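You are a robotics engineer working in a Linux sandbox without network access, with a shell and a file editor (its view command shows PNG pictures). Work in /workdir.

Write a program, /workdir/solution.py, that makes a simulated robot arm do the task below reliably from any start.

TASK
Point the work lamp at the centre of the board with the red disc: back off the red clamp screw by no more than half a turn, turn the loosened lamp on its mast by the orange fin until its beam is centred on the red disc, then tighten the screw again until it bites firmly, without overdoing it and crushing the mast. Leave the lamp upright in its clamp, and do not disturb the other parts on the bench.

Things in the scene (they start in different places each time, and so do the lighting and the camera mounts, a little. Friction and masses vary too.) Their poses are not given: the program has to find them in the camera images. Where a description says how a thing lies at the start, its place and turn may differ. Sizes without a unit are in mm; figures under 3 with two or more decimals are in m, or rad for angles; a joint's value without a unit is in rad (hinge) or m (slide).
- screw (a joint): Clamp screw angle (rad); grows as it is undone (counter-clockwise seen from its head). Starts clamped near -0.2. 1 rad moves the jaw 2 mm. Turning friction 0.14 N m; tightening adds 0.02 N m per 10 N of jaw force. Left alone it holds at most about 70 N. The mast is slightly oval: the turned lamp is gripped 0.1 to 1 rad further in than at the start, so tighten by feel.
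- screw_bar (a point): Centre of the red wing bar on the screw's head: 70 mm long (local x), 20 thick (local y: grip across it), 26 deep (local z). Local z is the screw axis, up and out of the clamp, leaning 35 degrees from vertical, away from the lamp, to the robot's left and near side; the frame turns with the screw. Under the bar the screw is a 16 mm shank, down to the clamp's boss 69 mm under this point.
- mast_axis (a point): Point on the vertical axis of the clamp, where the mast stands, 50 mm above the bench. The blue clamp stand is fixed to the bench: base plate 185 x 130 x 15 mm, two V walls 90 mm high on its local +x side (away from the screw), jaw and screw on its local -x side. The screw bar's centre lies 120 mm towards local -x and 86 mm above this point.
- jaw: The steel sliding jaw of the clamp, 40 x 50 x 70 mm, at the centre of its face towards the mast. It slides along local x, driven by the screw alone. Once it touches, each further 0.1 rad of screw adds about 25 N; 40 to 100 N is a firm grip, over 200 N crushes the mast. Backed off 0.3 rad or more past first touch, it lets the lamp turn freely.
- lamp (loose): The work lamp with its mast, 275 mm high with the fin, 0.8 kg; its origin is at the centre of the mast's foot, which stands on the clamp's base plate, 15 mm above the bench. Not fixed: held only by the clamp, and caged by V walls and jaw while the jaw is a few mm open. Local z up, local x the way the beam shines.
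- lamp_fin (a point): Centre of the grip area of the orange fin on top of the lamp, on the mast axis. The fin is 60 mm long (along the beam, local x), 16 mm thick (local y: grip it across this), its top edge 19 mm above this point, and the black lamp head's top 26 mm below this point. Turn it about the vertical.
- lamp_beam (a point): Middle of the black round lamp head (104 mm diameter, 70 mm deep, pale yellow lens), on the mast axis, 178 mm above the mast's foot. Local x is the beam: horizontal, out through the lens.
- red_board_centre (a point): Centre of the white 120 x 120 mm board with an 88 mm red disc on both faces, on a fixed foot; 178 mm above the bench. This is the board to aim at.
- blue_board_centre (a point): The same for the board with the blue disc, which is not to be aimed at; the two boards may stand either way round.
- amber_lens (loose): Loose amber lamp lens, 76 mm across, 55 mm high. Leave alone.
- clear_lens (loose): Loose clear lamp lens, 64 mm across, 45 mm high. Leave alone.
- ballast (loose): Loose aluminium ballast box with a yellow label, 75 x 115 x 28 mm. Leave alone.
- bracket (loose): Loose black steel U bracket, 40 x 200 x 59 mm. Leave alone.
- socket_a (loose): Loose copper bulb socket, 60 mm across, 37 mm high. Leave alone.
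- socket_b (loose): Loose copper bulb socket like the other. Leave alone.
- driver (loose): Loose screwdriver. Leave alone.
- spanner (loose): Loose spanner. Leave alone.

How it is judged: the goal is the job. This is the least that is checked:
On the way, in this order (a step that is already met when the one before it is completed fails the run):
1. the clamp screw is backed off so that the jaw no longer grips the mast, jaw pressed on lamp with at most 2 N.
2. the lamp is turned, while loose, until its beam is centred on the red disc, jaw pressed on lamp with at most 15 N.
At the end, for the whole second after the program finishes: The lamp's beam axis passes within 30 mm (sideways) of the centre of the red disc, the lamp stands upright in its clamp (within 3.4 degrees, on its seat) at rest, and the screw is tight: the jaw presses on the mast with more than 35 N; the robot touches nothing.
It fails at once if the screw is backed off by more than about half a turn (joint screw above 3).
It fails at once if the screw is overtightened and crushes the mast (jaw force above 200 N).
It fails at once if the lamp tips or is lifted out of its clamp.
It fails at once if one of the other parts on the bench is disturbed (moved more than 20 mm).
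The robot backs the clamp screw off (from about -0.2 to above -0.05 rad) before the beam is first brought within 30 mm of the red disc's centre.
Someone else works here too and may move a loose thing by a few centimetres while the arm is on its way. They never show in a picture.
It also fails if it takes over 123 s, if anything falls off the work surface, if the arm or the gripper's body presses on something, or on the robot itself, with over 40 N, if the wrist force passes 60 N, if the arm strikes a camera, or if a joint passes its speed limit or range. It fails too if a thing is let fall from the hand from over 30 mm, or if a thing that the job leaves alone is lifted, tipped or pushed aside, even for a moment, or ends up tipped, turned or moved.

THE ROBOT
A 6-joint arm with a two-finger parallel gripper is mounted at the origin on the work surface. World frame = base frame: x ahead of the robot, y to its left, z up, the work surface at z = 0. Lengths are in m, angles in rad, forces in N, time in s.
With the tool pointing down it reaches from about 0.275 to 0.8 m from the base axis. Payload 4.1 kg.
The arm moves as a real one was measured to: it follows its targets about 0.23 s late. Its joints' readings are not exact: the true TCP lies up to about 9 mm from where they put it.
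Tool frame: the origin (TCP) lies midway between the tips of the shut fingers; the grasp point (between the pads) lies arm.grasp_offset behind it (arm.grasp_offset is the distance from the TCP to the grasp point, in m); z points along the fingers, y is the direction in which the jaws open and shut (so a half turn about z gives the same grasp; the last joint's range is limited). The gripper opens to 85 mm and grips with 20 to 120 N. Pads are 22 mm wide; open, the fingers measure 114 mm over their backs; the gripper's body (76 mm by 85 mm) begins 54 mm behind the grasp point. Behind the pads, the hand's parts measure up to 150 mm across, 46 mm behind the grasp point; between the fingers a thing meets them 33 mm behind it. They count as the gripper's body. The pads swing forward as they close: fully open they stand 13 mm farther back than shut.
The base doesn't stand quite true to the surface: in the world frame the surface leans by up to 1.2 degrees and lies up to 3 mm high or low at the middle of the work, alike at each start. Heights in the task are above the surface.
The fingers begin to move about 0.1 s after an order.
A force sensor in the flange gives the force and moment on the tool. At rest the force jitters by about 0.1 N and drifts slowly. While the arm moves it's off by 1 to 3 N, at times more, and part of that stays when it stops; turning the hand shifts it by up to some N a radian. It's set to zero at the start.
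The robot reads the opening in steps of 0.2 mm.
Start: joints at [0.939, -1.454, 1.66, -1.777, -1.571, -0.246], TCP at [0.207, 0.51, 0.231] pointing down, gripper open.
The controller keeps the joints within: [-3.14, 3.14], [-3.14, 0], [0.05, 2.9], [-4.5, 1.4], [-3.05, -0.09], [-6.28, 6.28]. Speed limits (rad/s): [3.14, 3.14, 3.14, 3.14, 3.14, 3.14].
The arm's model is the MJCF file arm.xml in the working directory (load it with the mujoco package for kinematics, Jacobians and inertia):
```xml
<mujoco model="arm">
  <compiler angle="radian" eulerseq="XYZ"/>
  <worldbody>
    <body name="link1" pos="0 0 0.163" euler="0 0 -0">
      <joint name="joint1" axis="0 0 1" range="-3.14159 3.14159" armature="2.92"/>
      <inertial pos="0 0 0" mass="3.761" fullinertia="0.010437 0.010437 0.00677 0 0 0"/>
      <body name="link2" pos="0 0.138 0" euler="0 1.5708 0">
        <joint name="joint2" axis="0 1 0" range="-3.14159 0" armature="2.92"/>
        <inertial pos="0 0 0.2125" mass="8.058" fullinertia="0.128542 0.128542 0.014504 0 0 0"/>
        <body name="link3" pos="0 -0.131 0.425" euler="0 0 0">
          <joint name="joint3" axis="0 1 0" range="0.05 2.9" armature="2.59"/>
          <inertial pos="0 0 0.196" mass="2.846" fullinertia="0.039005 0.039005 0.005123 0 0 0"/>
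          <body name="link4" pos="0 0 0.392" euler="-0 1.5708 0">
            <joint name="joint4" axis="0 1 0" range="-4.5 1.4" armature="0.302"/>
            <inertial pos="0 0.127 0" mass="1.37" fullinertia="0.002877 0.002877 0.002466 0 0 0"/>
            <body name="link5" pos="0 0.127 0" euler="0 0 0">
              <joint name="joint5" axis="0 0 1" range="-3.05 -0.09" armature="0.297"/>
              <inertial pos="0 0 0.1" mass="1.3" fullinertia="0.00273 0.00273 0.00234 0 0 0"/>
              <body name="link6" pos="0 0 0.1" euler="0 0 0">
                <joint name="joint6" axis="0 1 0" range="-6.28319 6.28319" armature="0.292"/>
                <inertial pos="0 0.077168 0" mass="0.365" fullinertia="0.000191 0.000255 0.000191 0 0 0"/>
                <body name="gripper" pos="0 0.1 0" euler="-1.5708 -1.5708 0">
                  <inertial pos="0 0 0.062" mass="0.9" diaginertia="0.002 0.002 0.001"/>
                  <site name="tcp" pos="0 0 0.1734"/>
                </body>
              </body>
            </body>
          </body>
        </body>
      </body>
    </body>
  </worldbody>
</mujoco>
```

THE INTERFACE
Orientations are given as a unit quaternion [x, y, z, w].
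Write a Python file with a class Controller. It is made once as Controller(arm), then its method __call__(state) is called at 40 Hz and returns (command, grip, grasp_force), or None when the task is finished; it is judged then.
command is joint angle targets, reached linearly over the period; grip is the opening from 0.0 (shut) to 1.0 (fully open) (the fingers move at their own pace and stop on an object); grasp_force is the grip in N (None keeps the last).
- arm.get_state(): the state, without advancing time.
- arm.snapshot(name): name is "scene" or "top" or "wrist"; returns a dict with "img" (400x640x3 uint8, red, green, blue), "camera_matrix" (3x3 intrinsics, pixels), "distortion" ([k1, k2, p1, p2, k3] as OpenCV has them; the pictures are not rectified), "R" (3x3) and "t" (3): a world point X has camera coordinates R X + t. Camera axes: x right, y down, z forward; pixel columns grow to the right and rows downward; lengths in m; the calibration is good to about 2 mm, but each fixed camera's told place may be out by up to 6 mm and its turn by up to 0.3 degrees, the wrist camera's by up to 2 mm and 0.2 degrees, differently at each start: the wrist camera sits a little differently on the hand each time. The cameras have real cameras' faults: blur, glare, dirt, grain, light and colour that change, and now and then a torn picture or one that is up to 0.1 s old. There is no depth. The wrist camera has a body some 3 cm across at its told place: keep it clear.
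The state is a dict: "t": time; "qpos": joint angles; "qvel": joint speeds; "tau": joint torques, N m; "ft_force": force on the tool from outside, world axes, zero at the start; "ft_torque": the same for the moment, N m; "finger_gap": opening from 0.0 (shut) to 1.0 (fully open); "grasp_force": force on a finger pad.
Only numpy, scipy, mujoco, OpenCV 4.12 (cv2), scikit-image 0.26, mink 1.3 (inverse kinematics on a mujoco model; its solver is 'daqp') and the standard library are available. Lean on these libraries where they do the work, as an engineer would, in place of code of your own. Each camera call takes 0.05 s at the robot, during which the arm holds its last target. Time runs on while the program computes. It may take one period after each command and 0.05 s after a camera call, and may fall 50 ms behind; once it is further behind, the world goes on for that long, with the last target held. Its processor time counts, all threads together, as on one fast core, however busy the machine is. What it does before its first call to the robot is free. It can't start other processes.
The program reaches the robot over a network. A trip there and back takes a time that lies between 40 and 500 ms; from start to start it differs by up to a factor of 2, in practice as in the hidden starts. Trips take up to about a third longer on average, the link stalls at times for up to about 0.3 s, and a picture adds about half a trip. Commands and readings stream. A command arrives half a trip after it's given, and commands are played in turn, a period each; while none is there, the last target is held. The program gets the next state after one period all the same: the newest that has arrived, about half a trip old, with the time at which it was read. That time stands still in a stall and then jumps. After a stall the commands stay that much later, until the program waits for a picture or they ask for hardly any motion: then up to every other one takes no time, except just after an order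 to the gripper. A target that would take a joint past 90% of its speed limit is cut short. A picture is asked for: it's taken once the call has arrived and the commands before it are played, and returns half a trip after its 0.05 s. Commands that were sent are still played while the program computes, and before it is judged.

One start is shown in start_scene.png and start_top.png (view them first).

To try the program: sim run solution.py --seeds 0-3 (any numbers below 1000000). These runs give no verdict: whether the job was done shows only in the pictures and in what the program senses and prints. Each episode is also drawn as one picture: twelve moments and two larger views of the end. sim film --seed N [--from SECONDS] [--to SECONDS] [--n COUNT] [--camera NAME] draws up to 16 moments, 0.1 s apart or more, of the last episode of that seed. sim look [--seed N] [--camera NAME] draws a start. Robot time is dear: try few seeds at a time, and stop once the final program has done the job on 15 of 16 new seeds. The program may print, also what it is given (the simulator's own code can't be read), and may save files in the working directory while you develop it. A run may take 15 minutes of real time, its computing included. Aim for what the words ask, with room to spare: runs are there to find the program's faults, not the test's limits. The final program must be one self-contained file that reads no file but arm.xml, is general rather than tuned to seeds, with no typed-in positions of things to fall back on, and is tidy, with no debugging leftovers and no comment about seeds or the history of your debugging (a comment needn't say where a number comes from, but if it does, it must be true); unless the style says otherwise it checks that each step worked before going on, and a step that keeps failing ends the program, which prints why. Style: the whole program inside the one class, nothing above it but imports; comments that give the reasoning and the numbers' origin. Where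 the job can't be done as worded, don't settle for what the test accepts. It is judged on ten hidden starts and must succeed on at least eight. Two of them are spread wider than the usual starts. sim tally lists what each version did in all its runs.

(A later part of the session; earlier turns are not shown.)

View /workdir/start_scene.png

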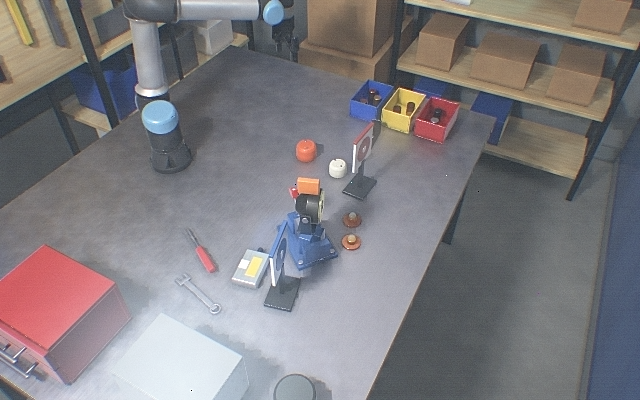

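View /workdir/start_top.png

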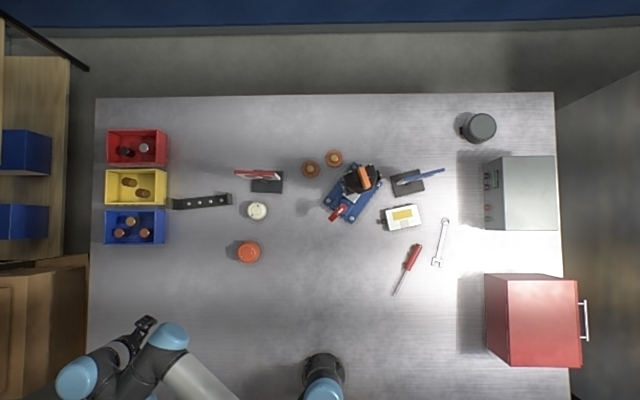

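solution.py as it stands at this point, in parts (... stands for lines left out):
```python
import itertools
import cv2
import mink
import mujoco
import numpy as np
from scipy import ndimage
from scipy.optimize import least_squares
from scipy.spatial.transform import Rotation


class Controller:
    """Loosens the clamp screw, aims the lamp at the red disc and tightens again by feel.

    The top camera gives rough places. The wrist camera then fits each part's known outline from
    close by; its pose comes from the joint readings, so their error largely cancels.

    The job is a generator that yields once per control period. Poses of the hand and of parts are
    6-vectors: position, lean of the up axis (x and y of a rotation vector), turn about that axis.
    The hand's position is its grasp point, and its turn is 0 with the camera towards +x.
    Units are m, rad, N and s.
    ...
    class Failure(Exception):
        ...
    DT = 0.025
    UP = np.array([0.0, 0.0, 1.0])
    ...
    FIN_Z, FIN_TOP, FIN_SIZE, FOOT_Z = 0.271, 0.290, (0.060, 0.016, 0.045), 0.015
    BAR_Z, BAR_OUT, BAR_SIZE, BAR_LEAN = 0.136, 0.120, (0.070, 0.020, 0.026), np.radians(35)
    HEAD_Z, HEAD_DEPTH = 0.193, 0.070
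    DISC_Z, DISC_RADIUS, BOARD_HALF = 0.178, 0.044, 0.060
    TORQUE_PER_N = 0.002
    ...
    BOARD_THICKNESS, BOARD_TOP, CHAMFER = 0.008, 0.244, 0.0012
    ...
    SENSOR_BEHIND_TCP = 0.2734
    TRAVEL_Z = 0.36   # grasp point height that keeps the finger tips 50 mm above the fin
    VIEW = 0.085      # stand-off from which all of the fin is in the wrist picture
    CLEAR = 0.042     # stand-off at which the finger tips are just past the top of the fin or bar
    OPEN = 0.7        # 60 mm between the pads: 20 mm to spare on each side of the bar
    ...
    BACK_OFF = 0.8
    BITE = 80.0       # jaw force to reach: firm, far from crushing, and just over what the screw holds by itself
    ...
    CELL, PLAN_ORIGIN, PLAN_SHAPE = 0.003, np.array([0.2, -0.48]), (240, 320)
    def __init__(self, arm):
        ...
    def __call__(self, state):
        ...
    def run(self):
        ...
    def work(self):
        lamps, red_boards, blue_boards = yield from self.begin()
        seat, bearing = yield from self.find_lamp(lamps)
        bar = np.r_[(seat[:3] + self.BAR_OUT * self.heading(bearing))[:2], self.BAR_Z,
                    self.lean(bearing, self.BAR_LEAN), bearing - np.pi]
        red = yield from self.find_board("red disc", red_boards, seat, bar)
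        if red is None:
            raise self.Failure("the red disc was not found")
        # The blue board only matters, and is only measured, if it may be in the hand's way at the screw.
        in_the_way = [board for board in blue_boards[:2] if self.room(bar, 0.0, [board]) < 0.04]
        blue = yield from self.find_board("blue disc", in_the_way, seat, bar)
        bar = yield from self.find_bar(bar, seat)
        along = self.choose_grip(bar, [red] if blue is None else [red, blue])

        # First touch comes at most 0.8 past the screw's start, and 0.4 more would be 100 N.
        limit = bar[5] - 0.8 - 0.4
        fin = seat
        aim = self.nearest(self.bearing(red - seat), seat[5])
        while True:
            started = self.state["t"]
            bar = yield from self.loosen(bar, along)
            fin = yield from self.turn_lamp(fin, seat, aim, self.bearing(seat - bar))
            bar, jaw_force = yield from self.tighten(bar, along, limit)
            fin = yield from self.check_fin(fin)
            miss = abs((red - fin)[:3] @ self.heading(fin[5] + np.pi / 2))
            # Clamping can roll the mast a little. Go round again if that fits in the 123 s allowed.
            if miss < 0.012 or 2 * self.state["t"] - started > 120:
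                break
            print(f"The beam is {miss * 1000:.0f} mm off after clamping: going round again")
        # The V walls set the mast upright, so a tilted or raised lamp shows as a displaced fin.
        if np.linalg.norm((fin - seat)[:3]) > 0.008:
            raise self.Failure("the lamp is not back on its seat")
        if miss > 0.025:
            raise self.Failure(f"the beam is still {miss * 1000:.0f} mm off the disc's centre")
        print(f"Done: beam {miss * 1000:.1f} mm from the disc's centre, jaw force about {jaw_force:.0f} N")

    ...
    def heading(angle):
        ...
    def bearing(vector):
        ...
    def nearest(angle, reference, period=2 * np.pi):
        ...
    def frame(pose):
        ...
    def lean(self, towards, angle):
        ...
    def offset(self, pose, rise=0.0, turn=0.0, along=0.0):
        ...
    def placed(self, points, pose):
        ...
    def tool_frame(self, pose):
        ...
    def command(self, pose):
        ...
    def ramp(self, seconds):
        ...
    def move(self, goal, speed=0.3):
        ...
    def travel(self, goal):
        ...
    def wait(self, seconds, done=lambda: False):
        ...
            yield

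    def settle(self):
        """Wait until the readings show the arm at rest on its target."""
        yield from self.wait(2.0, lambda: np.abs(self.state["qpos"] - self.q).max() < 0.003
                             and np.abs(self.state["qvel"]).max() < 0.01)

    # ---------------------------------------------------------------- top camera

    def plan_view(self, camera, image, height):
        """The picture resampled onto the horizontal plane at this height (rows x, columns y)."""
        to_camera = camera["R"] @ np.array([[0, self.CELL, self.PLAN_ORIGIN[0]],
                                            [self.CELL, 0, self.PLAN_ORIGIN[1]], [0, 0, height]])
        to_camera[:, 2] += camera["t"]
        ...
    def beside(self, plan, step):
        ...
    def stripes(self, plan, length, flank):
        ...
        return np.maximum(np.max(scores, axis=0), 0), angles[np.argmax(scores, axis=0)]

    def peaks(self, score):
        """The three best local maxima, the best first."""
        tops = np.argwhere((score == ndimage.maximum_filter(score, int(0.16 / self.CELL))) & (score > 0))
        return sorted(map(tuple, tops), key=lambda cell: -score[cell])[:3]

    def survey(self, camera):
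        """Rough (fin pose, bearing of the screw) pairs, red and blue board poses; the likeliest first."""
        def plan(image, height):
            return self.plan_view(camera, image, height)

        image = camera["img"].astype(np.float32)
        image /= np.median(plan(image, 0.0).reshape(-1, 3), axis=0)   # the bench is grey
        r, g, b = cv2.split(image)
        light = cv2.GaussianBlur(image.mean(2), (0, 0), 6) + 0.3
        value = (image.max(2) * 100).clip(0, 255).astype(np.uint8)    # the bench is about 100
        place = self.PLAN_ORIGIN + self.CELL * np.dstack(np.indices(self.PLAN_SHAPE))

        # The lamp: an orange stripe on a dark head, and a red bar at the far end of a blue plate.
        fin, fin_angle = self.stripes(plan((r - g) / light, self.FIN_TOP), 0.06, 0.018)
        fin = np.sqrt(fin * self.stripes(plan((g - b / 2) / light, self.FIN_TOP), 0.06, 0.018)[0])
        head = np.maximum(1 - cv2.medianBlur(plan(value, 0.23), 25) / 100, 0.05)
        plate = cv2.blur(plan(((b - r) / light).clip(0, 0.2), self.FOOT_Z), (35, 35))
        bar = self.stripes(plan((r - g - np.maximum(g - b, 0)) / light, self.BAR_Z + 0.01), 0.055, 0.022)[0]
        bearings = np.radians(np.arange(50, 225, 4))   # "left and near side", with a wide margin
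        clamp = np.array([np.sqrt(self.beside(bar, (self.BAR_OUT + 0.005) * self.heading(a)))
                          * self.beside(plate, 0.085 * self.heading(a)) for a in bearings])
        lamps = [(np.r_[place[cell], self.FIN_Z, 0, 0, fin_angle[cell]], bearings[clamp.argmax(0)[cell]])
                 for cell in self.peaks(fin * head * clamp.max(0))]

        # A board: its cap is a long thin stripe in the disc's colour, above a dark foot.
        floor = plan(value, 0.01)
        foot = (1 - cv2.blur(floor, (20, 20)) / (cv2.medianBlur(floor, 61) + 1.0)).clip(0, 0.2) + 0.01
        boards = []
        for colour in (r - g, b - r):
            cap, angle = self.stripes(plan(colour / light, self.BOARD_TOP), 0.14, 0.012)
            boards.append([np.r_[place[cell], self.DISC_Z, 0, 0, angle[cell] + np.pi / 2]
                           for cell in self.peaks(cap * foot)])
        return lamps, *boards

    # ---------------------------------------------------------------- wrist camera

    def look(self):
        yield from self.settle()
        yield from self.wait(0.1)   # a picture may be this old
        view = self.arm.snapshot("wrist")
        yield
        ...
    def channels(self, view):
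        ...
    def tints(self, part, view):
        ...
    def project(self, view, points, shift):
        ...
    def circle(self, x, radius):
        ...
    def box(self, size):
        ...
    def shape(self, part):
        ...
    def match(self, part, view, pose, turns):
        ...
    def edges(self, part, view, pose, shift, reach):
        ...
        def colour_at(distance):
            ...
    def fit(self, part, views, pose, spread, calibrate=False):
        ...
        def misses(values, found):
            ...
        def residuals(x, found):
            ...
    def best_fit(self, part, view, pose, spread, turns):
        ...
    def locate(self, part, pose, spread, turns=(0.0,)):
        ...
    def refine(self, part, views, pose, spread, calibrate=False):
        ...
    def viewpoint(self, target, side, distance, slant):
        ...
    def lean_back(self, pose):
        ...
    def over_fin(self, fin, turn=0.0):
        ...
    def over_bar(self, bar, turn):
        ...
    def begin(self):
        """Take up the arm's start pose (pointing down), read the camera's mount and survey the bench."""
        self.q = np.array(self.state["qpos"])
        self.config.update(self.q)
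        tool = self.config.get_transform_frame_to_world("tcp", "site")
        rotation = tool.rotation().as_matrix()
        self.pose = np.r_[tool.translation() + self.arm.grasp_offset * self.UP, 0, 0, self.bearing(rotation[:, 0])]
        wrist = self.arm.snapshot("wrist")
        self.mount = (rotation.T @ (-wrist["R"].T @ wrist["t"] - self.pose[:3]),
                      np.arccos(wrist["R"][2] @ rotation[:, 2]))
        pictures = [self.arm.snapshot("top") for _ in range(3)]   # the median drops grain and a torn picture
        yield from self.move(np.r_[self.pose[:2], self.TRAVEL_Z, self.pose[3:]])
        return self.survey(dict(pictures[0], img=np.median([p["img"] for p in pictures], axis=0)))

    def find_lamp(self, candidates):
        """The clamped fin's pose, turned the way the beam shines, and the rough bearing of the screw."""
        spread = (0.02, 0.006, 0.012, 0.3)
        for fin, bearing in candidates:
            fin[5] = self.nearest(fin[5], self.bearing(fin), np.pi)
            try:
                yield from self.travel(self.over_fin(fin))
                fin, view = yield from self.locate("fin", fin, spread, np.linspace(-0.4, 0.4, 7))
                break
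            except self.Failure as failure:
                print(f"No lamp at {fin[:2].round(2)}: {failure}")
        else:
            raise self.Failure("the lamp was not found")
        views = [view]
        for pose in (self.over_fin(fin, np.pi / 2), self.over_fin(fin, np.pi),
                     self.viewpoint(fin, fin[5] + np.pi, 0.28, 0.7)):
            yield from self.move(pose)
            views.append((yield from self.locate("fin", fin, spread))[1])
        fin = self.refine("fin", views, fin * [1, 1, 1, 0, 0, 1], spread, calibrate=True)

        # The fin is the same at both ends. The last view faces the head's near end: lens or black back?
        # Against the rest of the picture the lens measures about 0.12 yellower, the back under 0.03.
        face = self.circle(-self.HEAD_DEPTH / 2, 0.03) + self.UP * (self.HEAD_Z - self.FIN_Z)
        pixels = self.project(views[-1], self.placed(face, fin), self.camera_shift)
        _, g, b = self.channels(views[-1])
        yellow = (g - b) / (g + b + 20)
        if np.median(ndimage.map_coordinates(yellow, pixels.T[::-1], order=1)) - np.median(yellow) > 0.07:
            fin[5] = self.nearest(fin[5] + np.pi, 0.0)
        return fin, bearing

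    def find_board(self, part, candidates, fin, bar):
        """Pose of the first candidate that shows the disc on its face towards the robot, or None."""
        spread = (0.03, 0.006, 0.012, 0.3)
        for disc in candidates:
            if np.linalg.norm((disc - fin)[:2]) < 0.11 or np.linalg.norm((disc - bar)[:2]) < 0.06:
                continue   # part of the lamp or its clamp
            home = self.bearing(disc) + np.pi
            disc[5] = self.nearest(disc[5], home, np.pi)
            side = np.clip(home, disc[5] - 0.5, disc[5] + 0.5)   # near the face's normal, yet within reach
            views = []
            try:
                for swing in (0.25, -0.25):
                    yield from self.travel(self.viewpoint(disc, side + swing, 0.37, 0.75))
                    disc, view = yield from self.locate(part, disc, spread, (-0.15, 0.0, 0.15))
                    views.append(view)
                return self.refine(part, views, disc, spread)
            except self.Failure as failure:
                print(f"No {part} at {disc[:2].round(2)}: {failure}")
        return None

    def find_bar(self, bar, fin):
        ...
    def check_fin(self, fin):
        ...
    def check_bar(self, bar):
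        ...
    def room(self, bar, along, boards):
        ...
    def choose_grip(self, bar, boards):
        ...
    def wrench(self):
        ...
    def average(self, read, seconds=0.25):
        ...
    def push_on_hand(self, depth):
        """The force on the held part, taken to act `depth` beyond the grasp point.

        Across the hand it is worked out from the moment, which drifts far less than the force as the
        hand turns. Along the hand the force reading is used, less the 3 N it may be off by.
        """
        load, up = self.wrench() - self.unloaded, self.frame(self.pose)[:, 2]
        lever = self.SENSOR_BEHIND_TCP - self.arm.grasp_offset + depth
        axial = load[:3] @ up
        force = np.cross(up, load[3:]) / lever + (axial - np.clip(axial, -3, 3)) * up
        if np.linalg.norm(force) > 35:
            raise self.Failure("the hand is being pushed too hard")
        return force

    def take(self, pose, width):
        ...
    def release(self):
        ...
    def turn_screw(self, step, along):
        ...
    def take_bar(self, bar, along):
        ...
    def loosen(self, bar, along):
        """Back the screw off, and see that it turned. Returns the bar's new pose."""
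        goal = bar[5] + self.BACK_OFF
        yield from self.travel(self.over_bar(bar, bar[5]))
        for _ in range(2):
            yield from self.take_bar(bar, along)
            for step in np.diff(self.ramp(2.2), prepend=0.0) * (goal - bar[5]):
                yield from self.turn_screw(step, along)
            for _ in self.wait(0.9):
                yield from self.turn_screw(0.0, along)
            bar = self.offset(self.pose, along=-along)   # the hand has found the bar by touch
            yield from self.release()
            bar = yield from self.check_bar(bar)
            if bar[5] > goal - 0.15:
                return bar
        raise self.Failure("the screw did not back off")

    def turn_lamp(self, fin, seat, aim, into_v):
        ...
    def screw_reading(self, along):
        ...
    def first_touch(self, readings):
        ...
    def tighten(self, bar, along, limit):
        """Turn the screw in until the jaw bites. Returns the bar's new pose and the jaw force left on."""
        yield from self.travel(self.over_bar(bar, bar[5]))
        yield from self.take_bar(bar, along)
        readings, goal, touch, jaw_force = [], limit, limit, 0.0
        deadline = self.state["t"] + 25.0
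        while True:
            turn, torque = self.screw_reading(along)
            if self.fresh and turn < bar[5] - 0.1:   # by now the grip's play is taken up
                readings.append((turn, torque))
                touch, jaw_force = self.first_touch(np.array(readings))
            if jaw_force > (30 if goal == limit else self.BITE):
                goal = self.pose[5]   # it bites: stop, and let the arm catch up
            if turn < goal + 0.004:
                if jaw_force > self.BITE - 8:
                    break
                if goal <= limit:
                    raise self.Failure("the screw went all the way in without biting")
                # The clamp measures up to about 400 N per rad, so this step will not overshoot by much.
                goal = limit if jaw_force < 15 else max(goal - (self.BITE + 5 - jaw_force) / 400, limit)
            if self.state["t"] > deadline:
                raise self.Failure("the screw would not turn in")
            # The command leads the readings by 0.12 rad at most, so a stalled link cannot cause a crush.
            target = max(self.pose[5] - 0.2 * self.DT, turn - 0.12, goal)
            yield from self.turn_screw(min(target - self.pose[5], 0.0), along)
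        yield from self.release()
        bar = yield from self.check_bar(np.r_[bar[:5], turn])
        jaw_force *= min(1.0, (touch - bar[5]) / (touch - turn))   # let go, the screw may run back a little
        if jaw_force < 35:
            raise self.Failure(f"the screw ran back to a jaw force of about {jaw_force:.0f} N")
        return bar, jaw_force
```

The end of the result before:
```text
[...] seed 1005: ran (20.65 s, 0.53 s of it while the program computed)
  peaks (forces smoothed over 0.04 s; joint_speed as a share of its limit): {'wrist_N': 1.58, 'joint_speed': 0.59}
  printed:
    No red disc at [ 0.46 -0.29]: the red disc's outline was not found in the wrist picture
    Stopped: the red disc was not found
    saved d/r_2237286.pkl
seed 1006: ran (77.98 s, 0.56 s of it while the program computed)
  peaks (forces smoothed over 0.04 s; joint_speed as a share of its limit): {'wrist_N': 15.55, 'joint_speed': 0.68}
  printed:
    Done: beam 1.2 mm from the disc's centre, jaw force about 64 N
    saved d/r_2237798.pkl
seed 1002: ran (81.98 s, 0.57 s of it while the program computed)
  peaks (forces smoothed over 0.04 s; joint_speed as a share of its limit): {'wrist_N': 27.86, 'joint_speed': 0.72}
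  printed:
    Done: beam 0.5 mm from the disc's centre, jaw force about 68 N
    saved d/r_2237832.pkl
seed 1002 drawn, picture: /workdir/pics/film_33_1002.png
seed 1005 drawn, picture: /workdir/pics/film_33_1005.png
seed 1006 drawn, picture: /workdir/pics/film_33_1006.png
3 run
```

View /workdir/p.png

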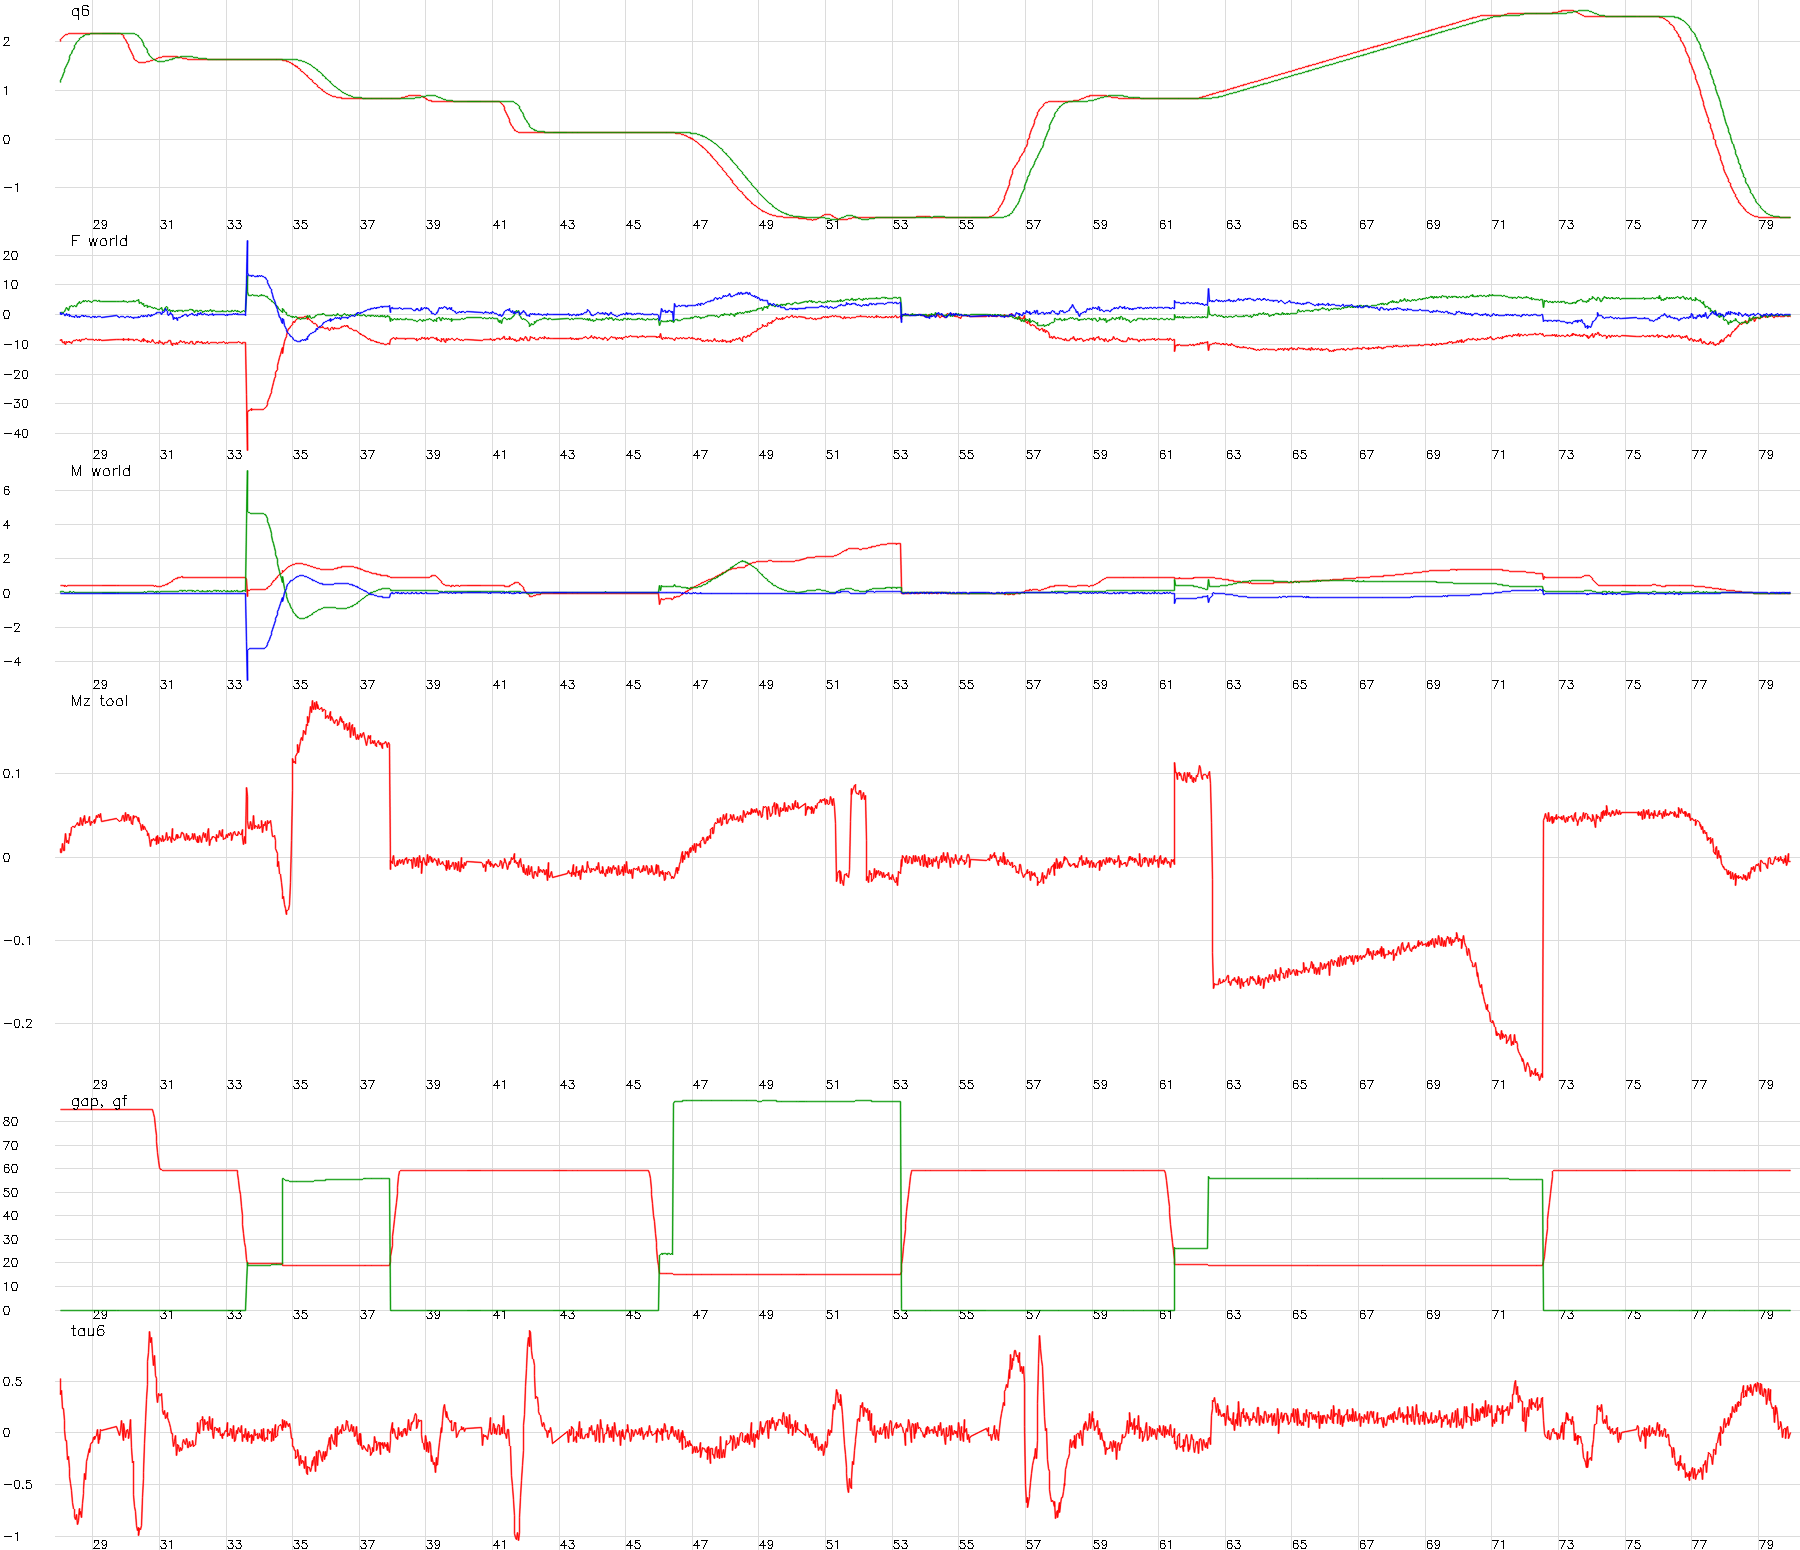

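```bash
cd /workdir; python - <<'E'
import pickle,cv2,numpy as np
from solution import Controller
c=Controller(None); L,F,S=pickle.load(open('d/r_2237286.pkl','rb'))
l,r,b=c.survey(S); print(l[0],np.round(r,2),np.round(b,2))
cv2.imwrite('m.png',cv2.resize(S['img'].astype(np.uint8)[100:320,140:520,::-1],None,fx=4,fy=4,interpolation=cv2.INTER_CUBIC))
E
```

View /workdir/m.png

```text
(array([0.515     , 0.024     , 0.271     , 0.        , 0.        ,
       0.39269908]), np.float64(2.6179938779914944)) [[ 0.46  0.05  0.18  0.    0.    4.19]
 [ 0.46 -0.29  0.18  0.    0.    4.32]
 [ 0.56  0.05  0.18  0.    0.    1.96]] [[ 0.73 -0.18  0.18  0.    0.    3.27]
 [ 0.49 -0.01  0.18  0.    0.    4.06]
 [ 0.68  0.27  0.18  0.    0.    3.14]]
```

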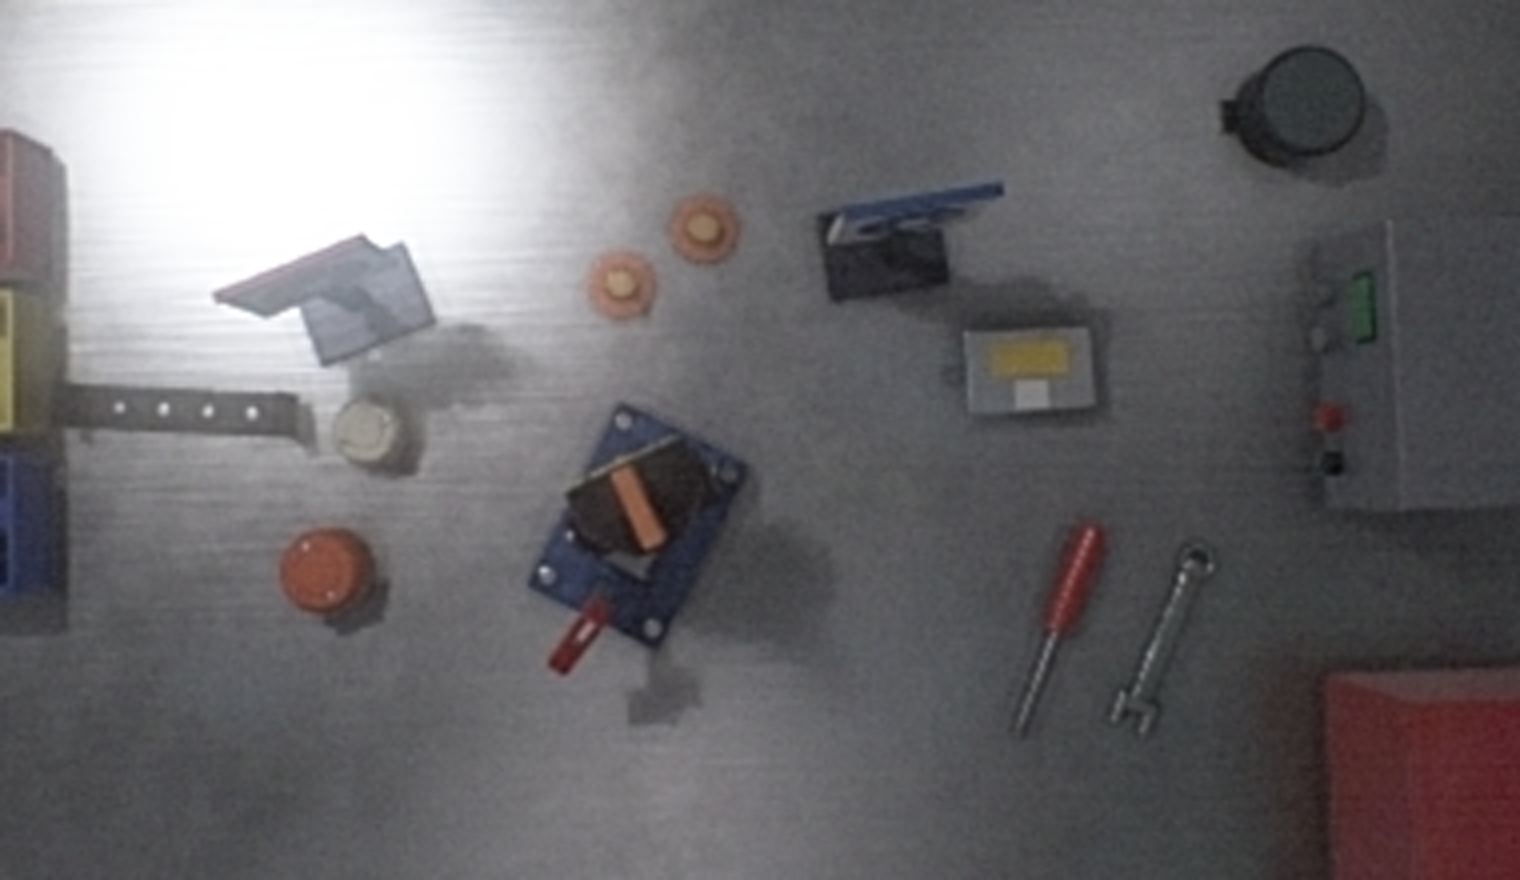

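```bash
cd /workdir; mkdir -p pairs; cat > p2.py <<'E'
import pickle,time
class Controller:
    def __init__(s,arm): s.arm=arm
    def __call__(s,st):
        o=[s.arm.snapshot(n) for n in ('top','top','top','scene','scene','scene')]
        n='pairs/%d.pkl'%int(time.time()*1000%1e9); pickle.dump(o,open(n,'wb')); print(n)
E
sim run p2.py --seeds 1005,115,214,122,110,153,139,158,204,147 | grep -E 'pairs|^seed.*ran' | paste - - | tee pairs.txt
python - <<'E'
s=open('solution.py').read()
def rep(a,b):
    global s
    assert a in s,a
    s=s.replace(a,b)
a=s.index("    def survey("); b=s.index("    # ---------------------------------------------------------------- wrist camera")
s=s[:a]+'''    def photograph(self, name):
        """A fixed camera's picture in units of the grey bench. The median of three drops grain and tears."""
        shots = [self.arm.snapshot(name) for _ in range(3)]
        image = np.median([shot["img"] for shot in shots], axis=0).astype(np.float32)
        return dict(shots[0], img=image / np.median(self.plan_view(shots[0], image, 0.0), axis=(0, 1)))

    def plan_place(self, cell):
        return self.PLAN_ORIGIN + self.CELL * np.array(cell)

    def plan_value(self, camera, height):
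        """Plan view of the brightest colour channel, as bytes with the bench at about 100."""
        return self.plan_view(camera, (camera["img"].max(2) * 100).clip(0, 255).astype(np.uint8), height)

    def spot_lamps(self, top):
        """Rough (fin pose, bearing of the screw) pairs, the likeliest first.

        The lamp is an orange stripe on a dark head, with a red bar at the far end of a blue plate.
        """
        r, g, b = cv2.split(top["img"])
        light = cv2.GaussianBlur(top["img"].mean(2), (0, 0), 6) + 0.3

        def plan(colour, height):
            return self.plan_view(top, colour / light, height)

        fin, angle = self.stripes(plan(r - g, self.FIN_TOP), 0.06, 0.018)
        fin = np.sqrt(fin * self.stripes(plan(g - b / 2, self.FIN_TOP), 0.06, 0.018)[0])
        head = np.maximum(1 - cv2.medianBlur(self.plan_value(top, 0.23), 25) / 100, 0.05)
        plate = cv2.blur(plan(b - r, self.FOOT_Z).clip(0, 0.2), (35, 35))
        bar = self.stripes(plan(r - g - np.maximum(g - b, 0), self.BAR_Z + 0.01), 0.055, 0.022)[0]
        bearings = np.radians(np.arange(50, 225, 4))   # "left and near side", with a wide margin
        clamp = np.array([np.sqrt(self.beside(bar, (self.BAR_OUT + 0.005) * self.heading(a)))
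                          * self.beside(plate, 0.085 * self.heading(a)) for a in bearings])
        return [(np.r_[self.plan_place(cell), self.FIN_Z, 0, 0, angle[cell]], bearings[clamp.argmax(0)[cell]])
                for cell in self.peaks(fin * head * clamp.max(0))]

    def spot_boards(self, top, scene, colour, fin):
        """Rough poses of the board of this colour (weights on red, green, blue), the likeliest first.

        Its cap is a long thin stripe in the disc's colour, above a dark foot. Only a stripe at the
        cap's height lines up in both cameras' plan views, and glare seldom blinds both.
        """
        def caps(camera, flank):
            return self.stripes(self.plan_view(camera, camera["img"] @ np.float32(colour), self.BOARD_TOP), 0.14, flank)

        above, angle = caps(top, 0.012)
        aside = ndimage.maximum_filter(caps(scene, 0.02)[0], 7)   # the cameras may disagree by 10 mm
        floor = self.plan_value(top, 0.01)
        foot = (1 - cv2.blur(floor, (20, 20)) / (cv2.medianBlur(floor, 61) + 1.0)).clip(0, 0.2) + 0.03
        away = np.linalg.norm(self.plan_place(np.dstack(np.indices(self.PLAN_SHAPE))) - fin[:2], axis=2) > 0.11
        return [np.r_[self.plan_place(cell), self.DISC_Z, 0, 0, angle[cell] + np.pi / 2]
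                for cell in self.peaks(above * (aside + 0.01) * foot * away)]

'''+s[b:]
rep("--- top camera","--- fixed cameras")
rep("    The top camera gives rough places.","    The fixed cameras give rough places.")
rep('''        lamps, red_boards, blue_boards = yield from self.begin()
        seat, bearing = yield from self.find_lamp(lamps)
''','''        self.begin()
        top, scene = self.photograph("top"), self.photograph("scene")
        yield from self.move(np.r_[self.pose[:2], self.TRAVEL_Z, self.pose[3:]])
        seat, bearing = yield from self.find_lamp(self.spot_lamps(top))
''')
rep('self.find_board("red disc", red_boards, seat, bar)','self.find_board("red disc", self.spot_boards(top, scene, (1, -1, 0), seat))')
rep('''        in_the_way = [board for board in blue_boards[:2] if self.room(bar, 0.0, [board]) < 0.04]
        blue = yield from self.find_board("blue disc", in_the_way, seat, bar)
''','''        blues = self.spot_boards(top, scene, (-1, 0, 1), seat)[:2]
        blue = yield from self.find_board("blue disc", [b for b in blues if self.room(bar, 0.0, [b]) < 0.04])
''')
rep("def find_board(self, part, candidates, fin, bar):","def find_board(self, part, candidates):")
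rep('''            if np.linalg.norm((disc - fin)[:2]) < 0.11 or np.linalg.norm((disc - bar)[:2]) < 0.06:
                continue   # part of the lamp or its clamp
''','')
a=s.index("        pictures = [self.arm.snapshot"); b=s.index("    def find_lamp")
s=s[:a]+"\n"+s[b:]
rep("(pointing down), read the camera's mount and survey the bench.","(pointing down) and read how the wrist camera is mounted.")
rep('''        yield from self.travel(self.over_bar(bar, bar[5]))
        for _ in range(2):
''','''        yield from self.travel(self.over_bar(bar, bar[5]))
        # The readings' error differs by a few mm between the viewing pose and here, so look once more.
        self.grip = self.OPEN
        yield from self.move(self.offset(bar, self.CLEAR, along=along), speed=0.15)
        view = yield from self.look()
        share, seen, _ = self.best_fit("bar", view, bar, (0.002, 0.001, 0.002, 0.02), (0.0,))
        if share > 0.5:
            bar = seen
        for _ in range(2):
''')
rep("if np.linalg.norm(force) > 35:","if np.linalg.norm(force) > 45:   # the wrist may take 60")
open('solution.py','w').write(s)
E
cat > ev2.py <<'E'
import pickle,cv2,numpy as np,re
from solution import Controller
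class A:
    def snapshot(s,n): return s.o.pop(0)
a=A(); c=Controller(a); ims=[]; sc=[]
op=c.peaks
def pk(s):
    r=op(s); c.ratio=s[r[1]]/s[r[0]]; return r
c.peaks=pk
for line in open('pairs.txt'):
    a.o=pickle.load(open(re.search(r'pairs/\S+',line)[0],'rb')); raw=[a.o[0]['img'],a.o[3]['img']]; top,scene=c.photograph(0),c.photograph(0)
    fin,az=c.spot_lamps(top)[0]; print(line[:10],'%.2f'%c.ratio,end=' '); B=[]
    for col in((1,-1,0),(-1,0,1)):
        b=c.spot_boards(top,scene,col,fin); B.append(b[0]); print(b[0][:2].round(2),b[1][:2].round(2),'%.2f'%c.ratio,end=' ')
    print()
    for cam,im in zip((top,scene),raw):
        im=im[...,::-1].copy()
        for b,k in zip(B,((0,255,255),(0,255,0))):
            u=c.heading(b[5]+np.pi/2); P=np.array([np.r_[(b[:3]+s*u)[:2],.244] for s in(-.06,.06)]); cv2.polylines(im,[c.project(cam,P,0).round().astype(np.int32)],False,k)
        ims.append(im[80:300,130:510])
cv2.imwrite('m.png',np.vstack([np.hstack(ims[i:i+4]) for i in range(0,20,4)]))
E
python ev2.py
```

View /workdir/m.png

```text
seed 1005: ran (3.44 s)	    pairs/223848359.pkl
seed 115: ran (3.15 s)	    pairs/223848818.pkl
seed 214: ran (3.39 s)	    pairs/223848962.pkl
seed 122: ran (4.43 s)	    pairs/223850303.pkl
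seed 110: ran (3.36 s)	    pairs/223854578.pkl
seed 153: ran (3.93 s)	    pairs/223855992.pkl
seed 139: ran (3.7 s)	    pairs/223855807.pkl
seed 158: ran (4.31 s)	    pairs/223857865.pkl
seed 204: ran (3.98 s)	    pairs/223860803.pkl
seed 147: ran (3.53 s)	    pairs/223861346.pkl
seed 1005: 0.00 [0.7  0.28] [0.42 0.08] 0.04 [ 0.74 -0.19] [0.58 0.4 ] 0.02 
seed 115:  0.06 [0.67 0.31] [ 0.49 -0.23] 0.02 [ 0.62 -0.19] [0.57 0.39] 0.03 
seed 214:  0.01 [ 0.65 -0.25] [ 0.4  -0.18] 0.01 [0.64 0.23] [0.58 0.39] 0.58 
seed 122:  0.00 [0.69 0.22] [ 0.56 -0.47] 0.05 [ 0.69 -0.26] [0.59 0.37] 0.28 
seed 110:  0.03 [0.66 0.34] [ 0.55 -0.01] 0.09 [ 0.62 -0.33] [0.68 0.46] 0.16 
seed 153:  0.00 [0.62 0.32] [ 0.57 -0.47] 0.20 [ 0.72 -0.18] [0.66 0.29] 0.03 
seed 139:  0.00 [ 0.7  -0.19] [ 0.51 -0.26] 0.02 [0.66 0.2 ] [0.67 0.43] 0.03 
seed 158:  0.04 [ 0.59 -0.13] [0.63 0.12] 0.02 [0.62 0.36] [0.77 0.45] 0.14 
seed 204:  0.00 [ 0.61 -0.32] [0.52 0.05] 0.02 [0.72 0.18] [0.58 0.39] 0.19 
seed 147:  0.00 [ 0.66 -0.21] [0.52 0.17] 0.03 [0.67 0.33] [ 0.67 -0.24] 0.08
```

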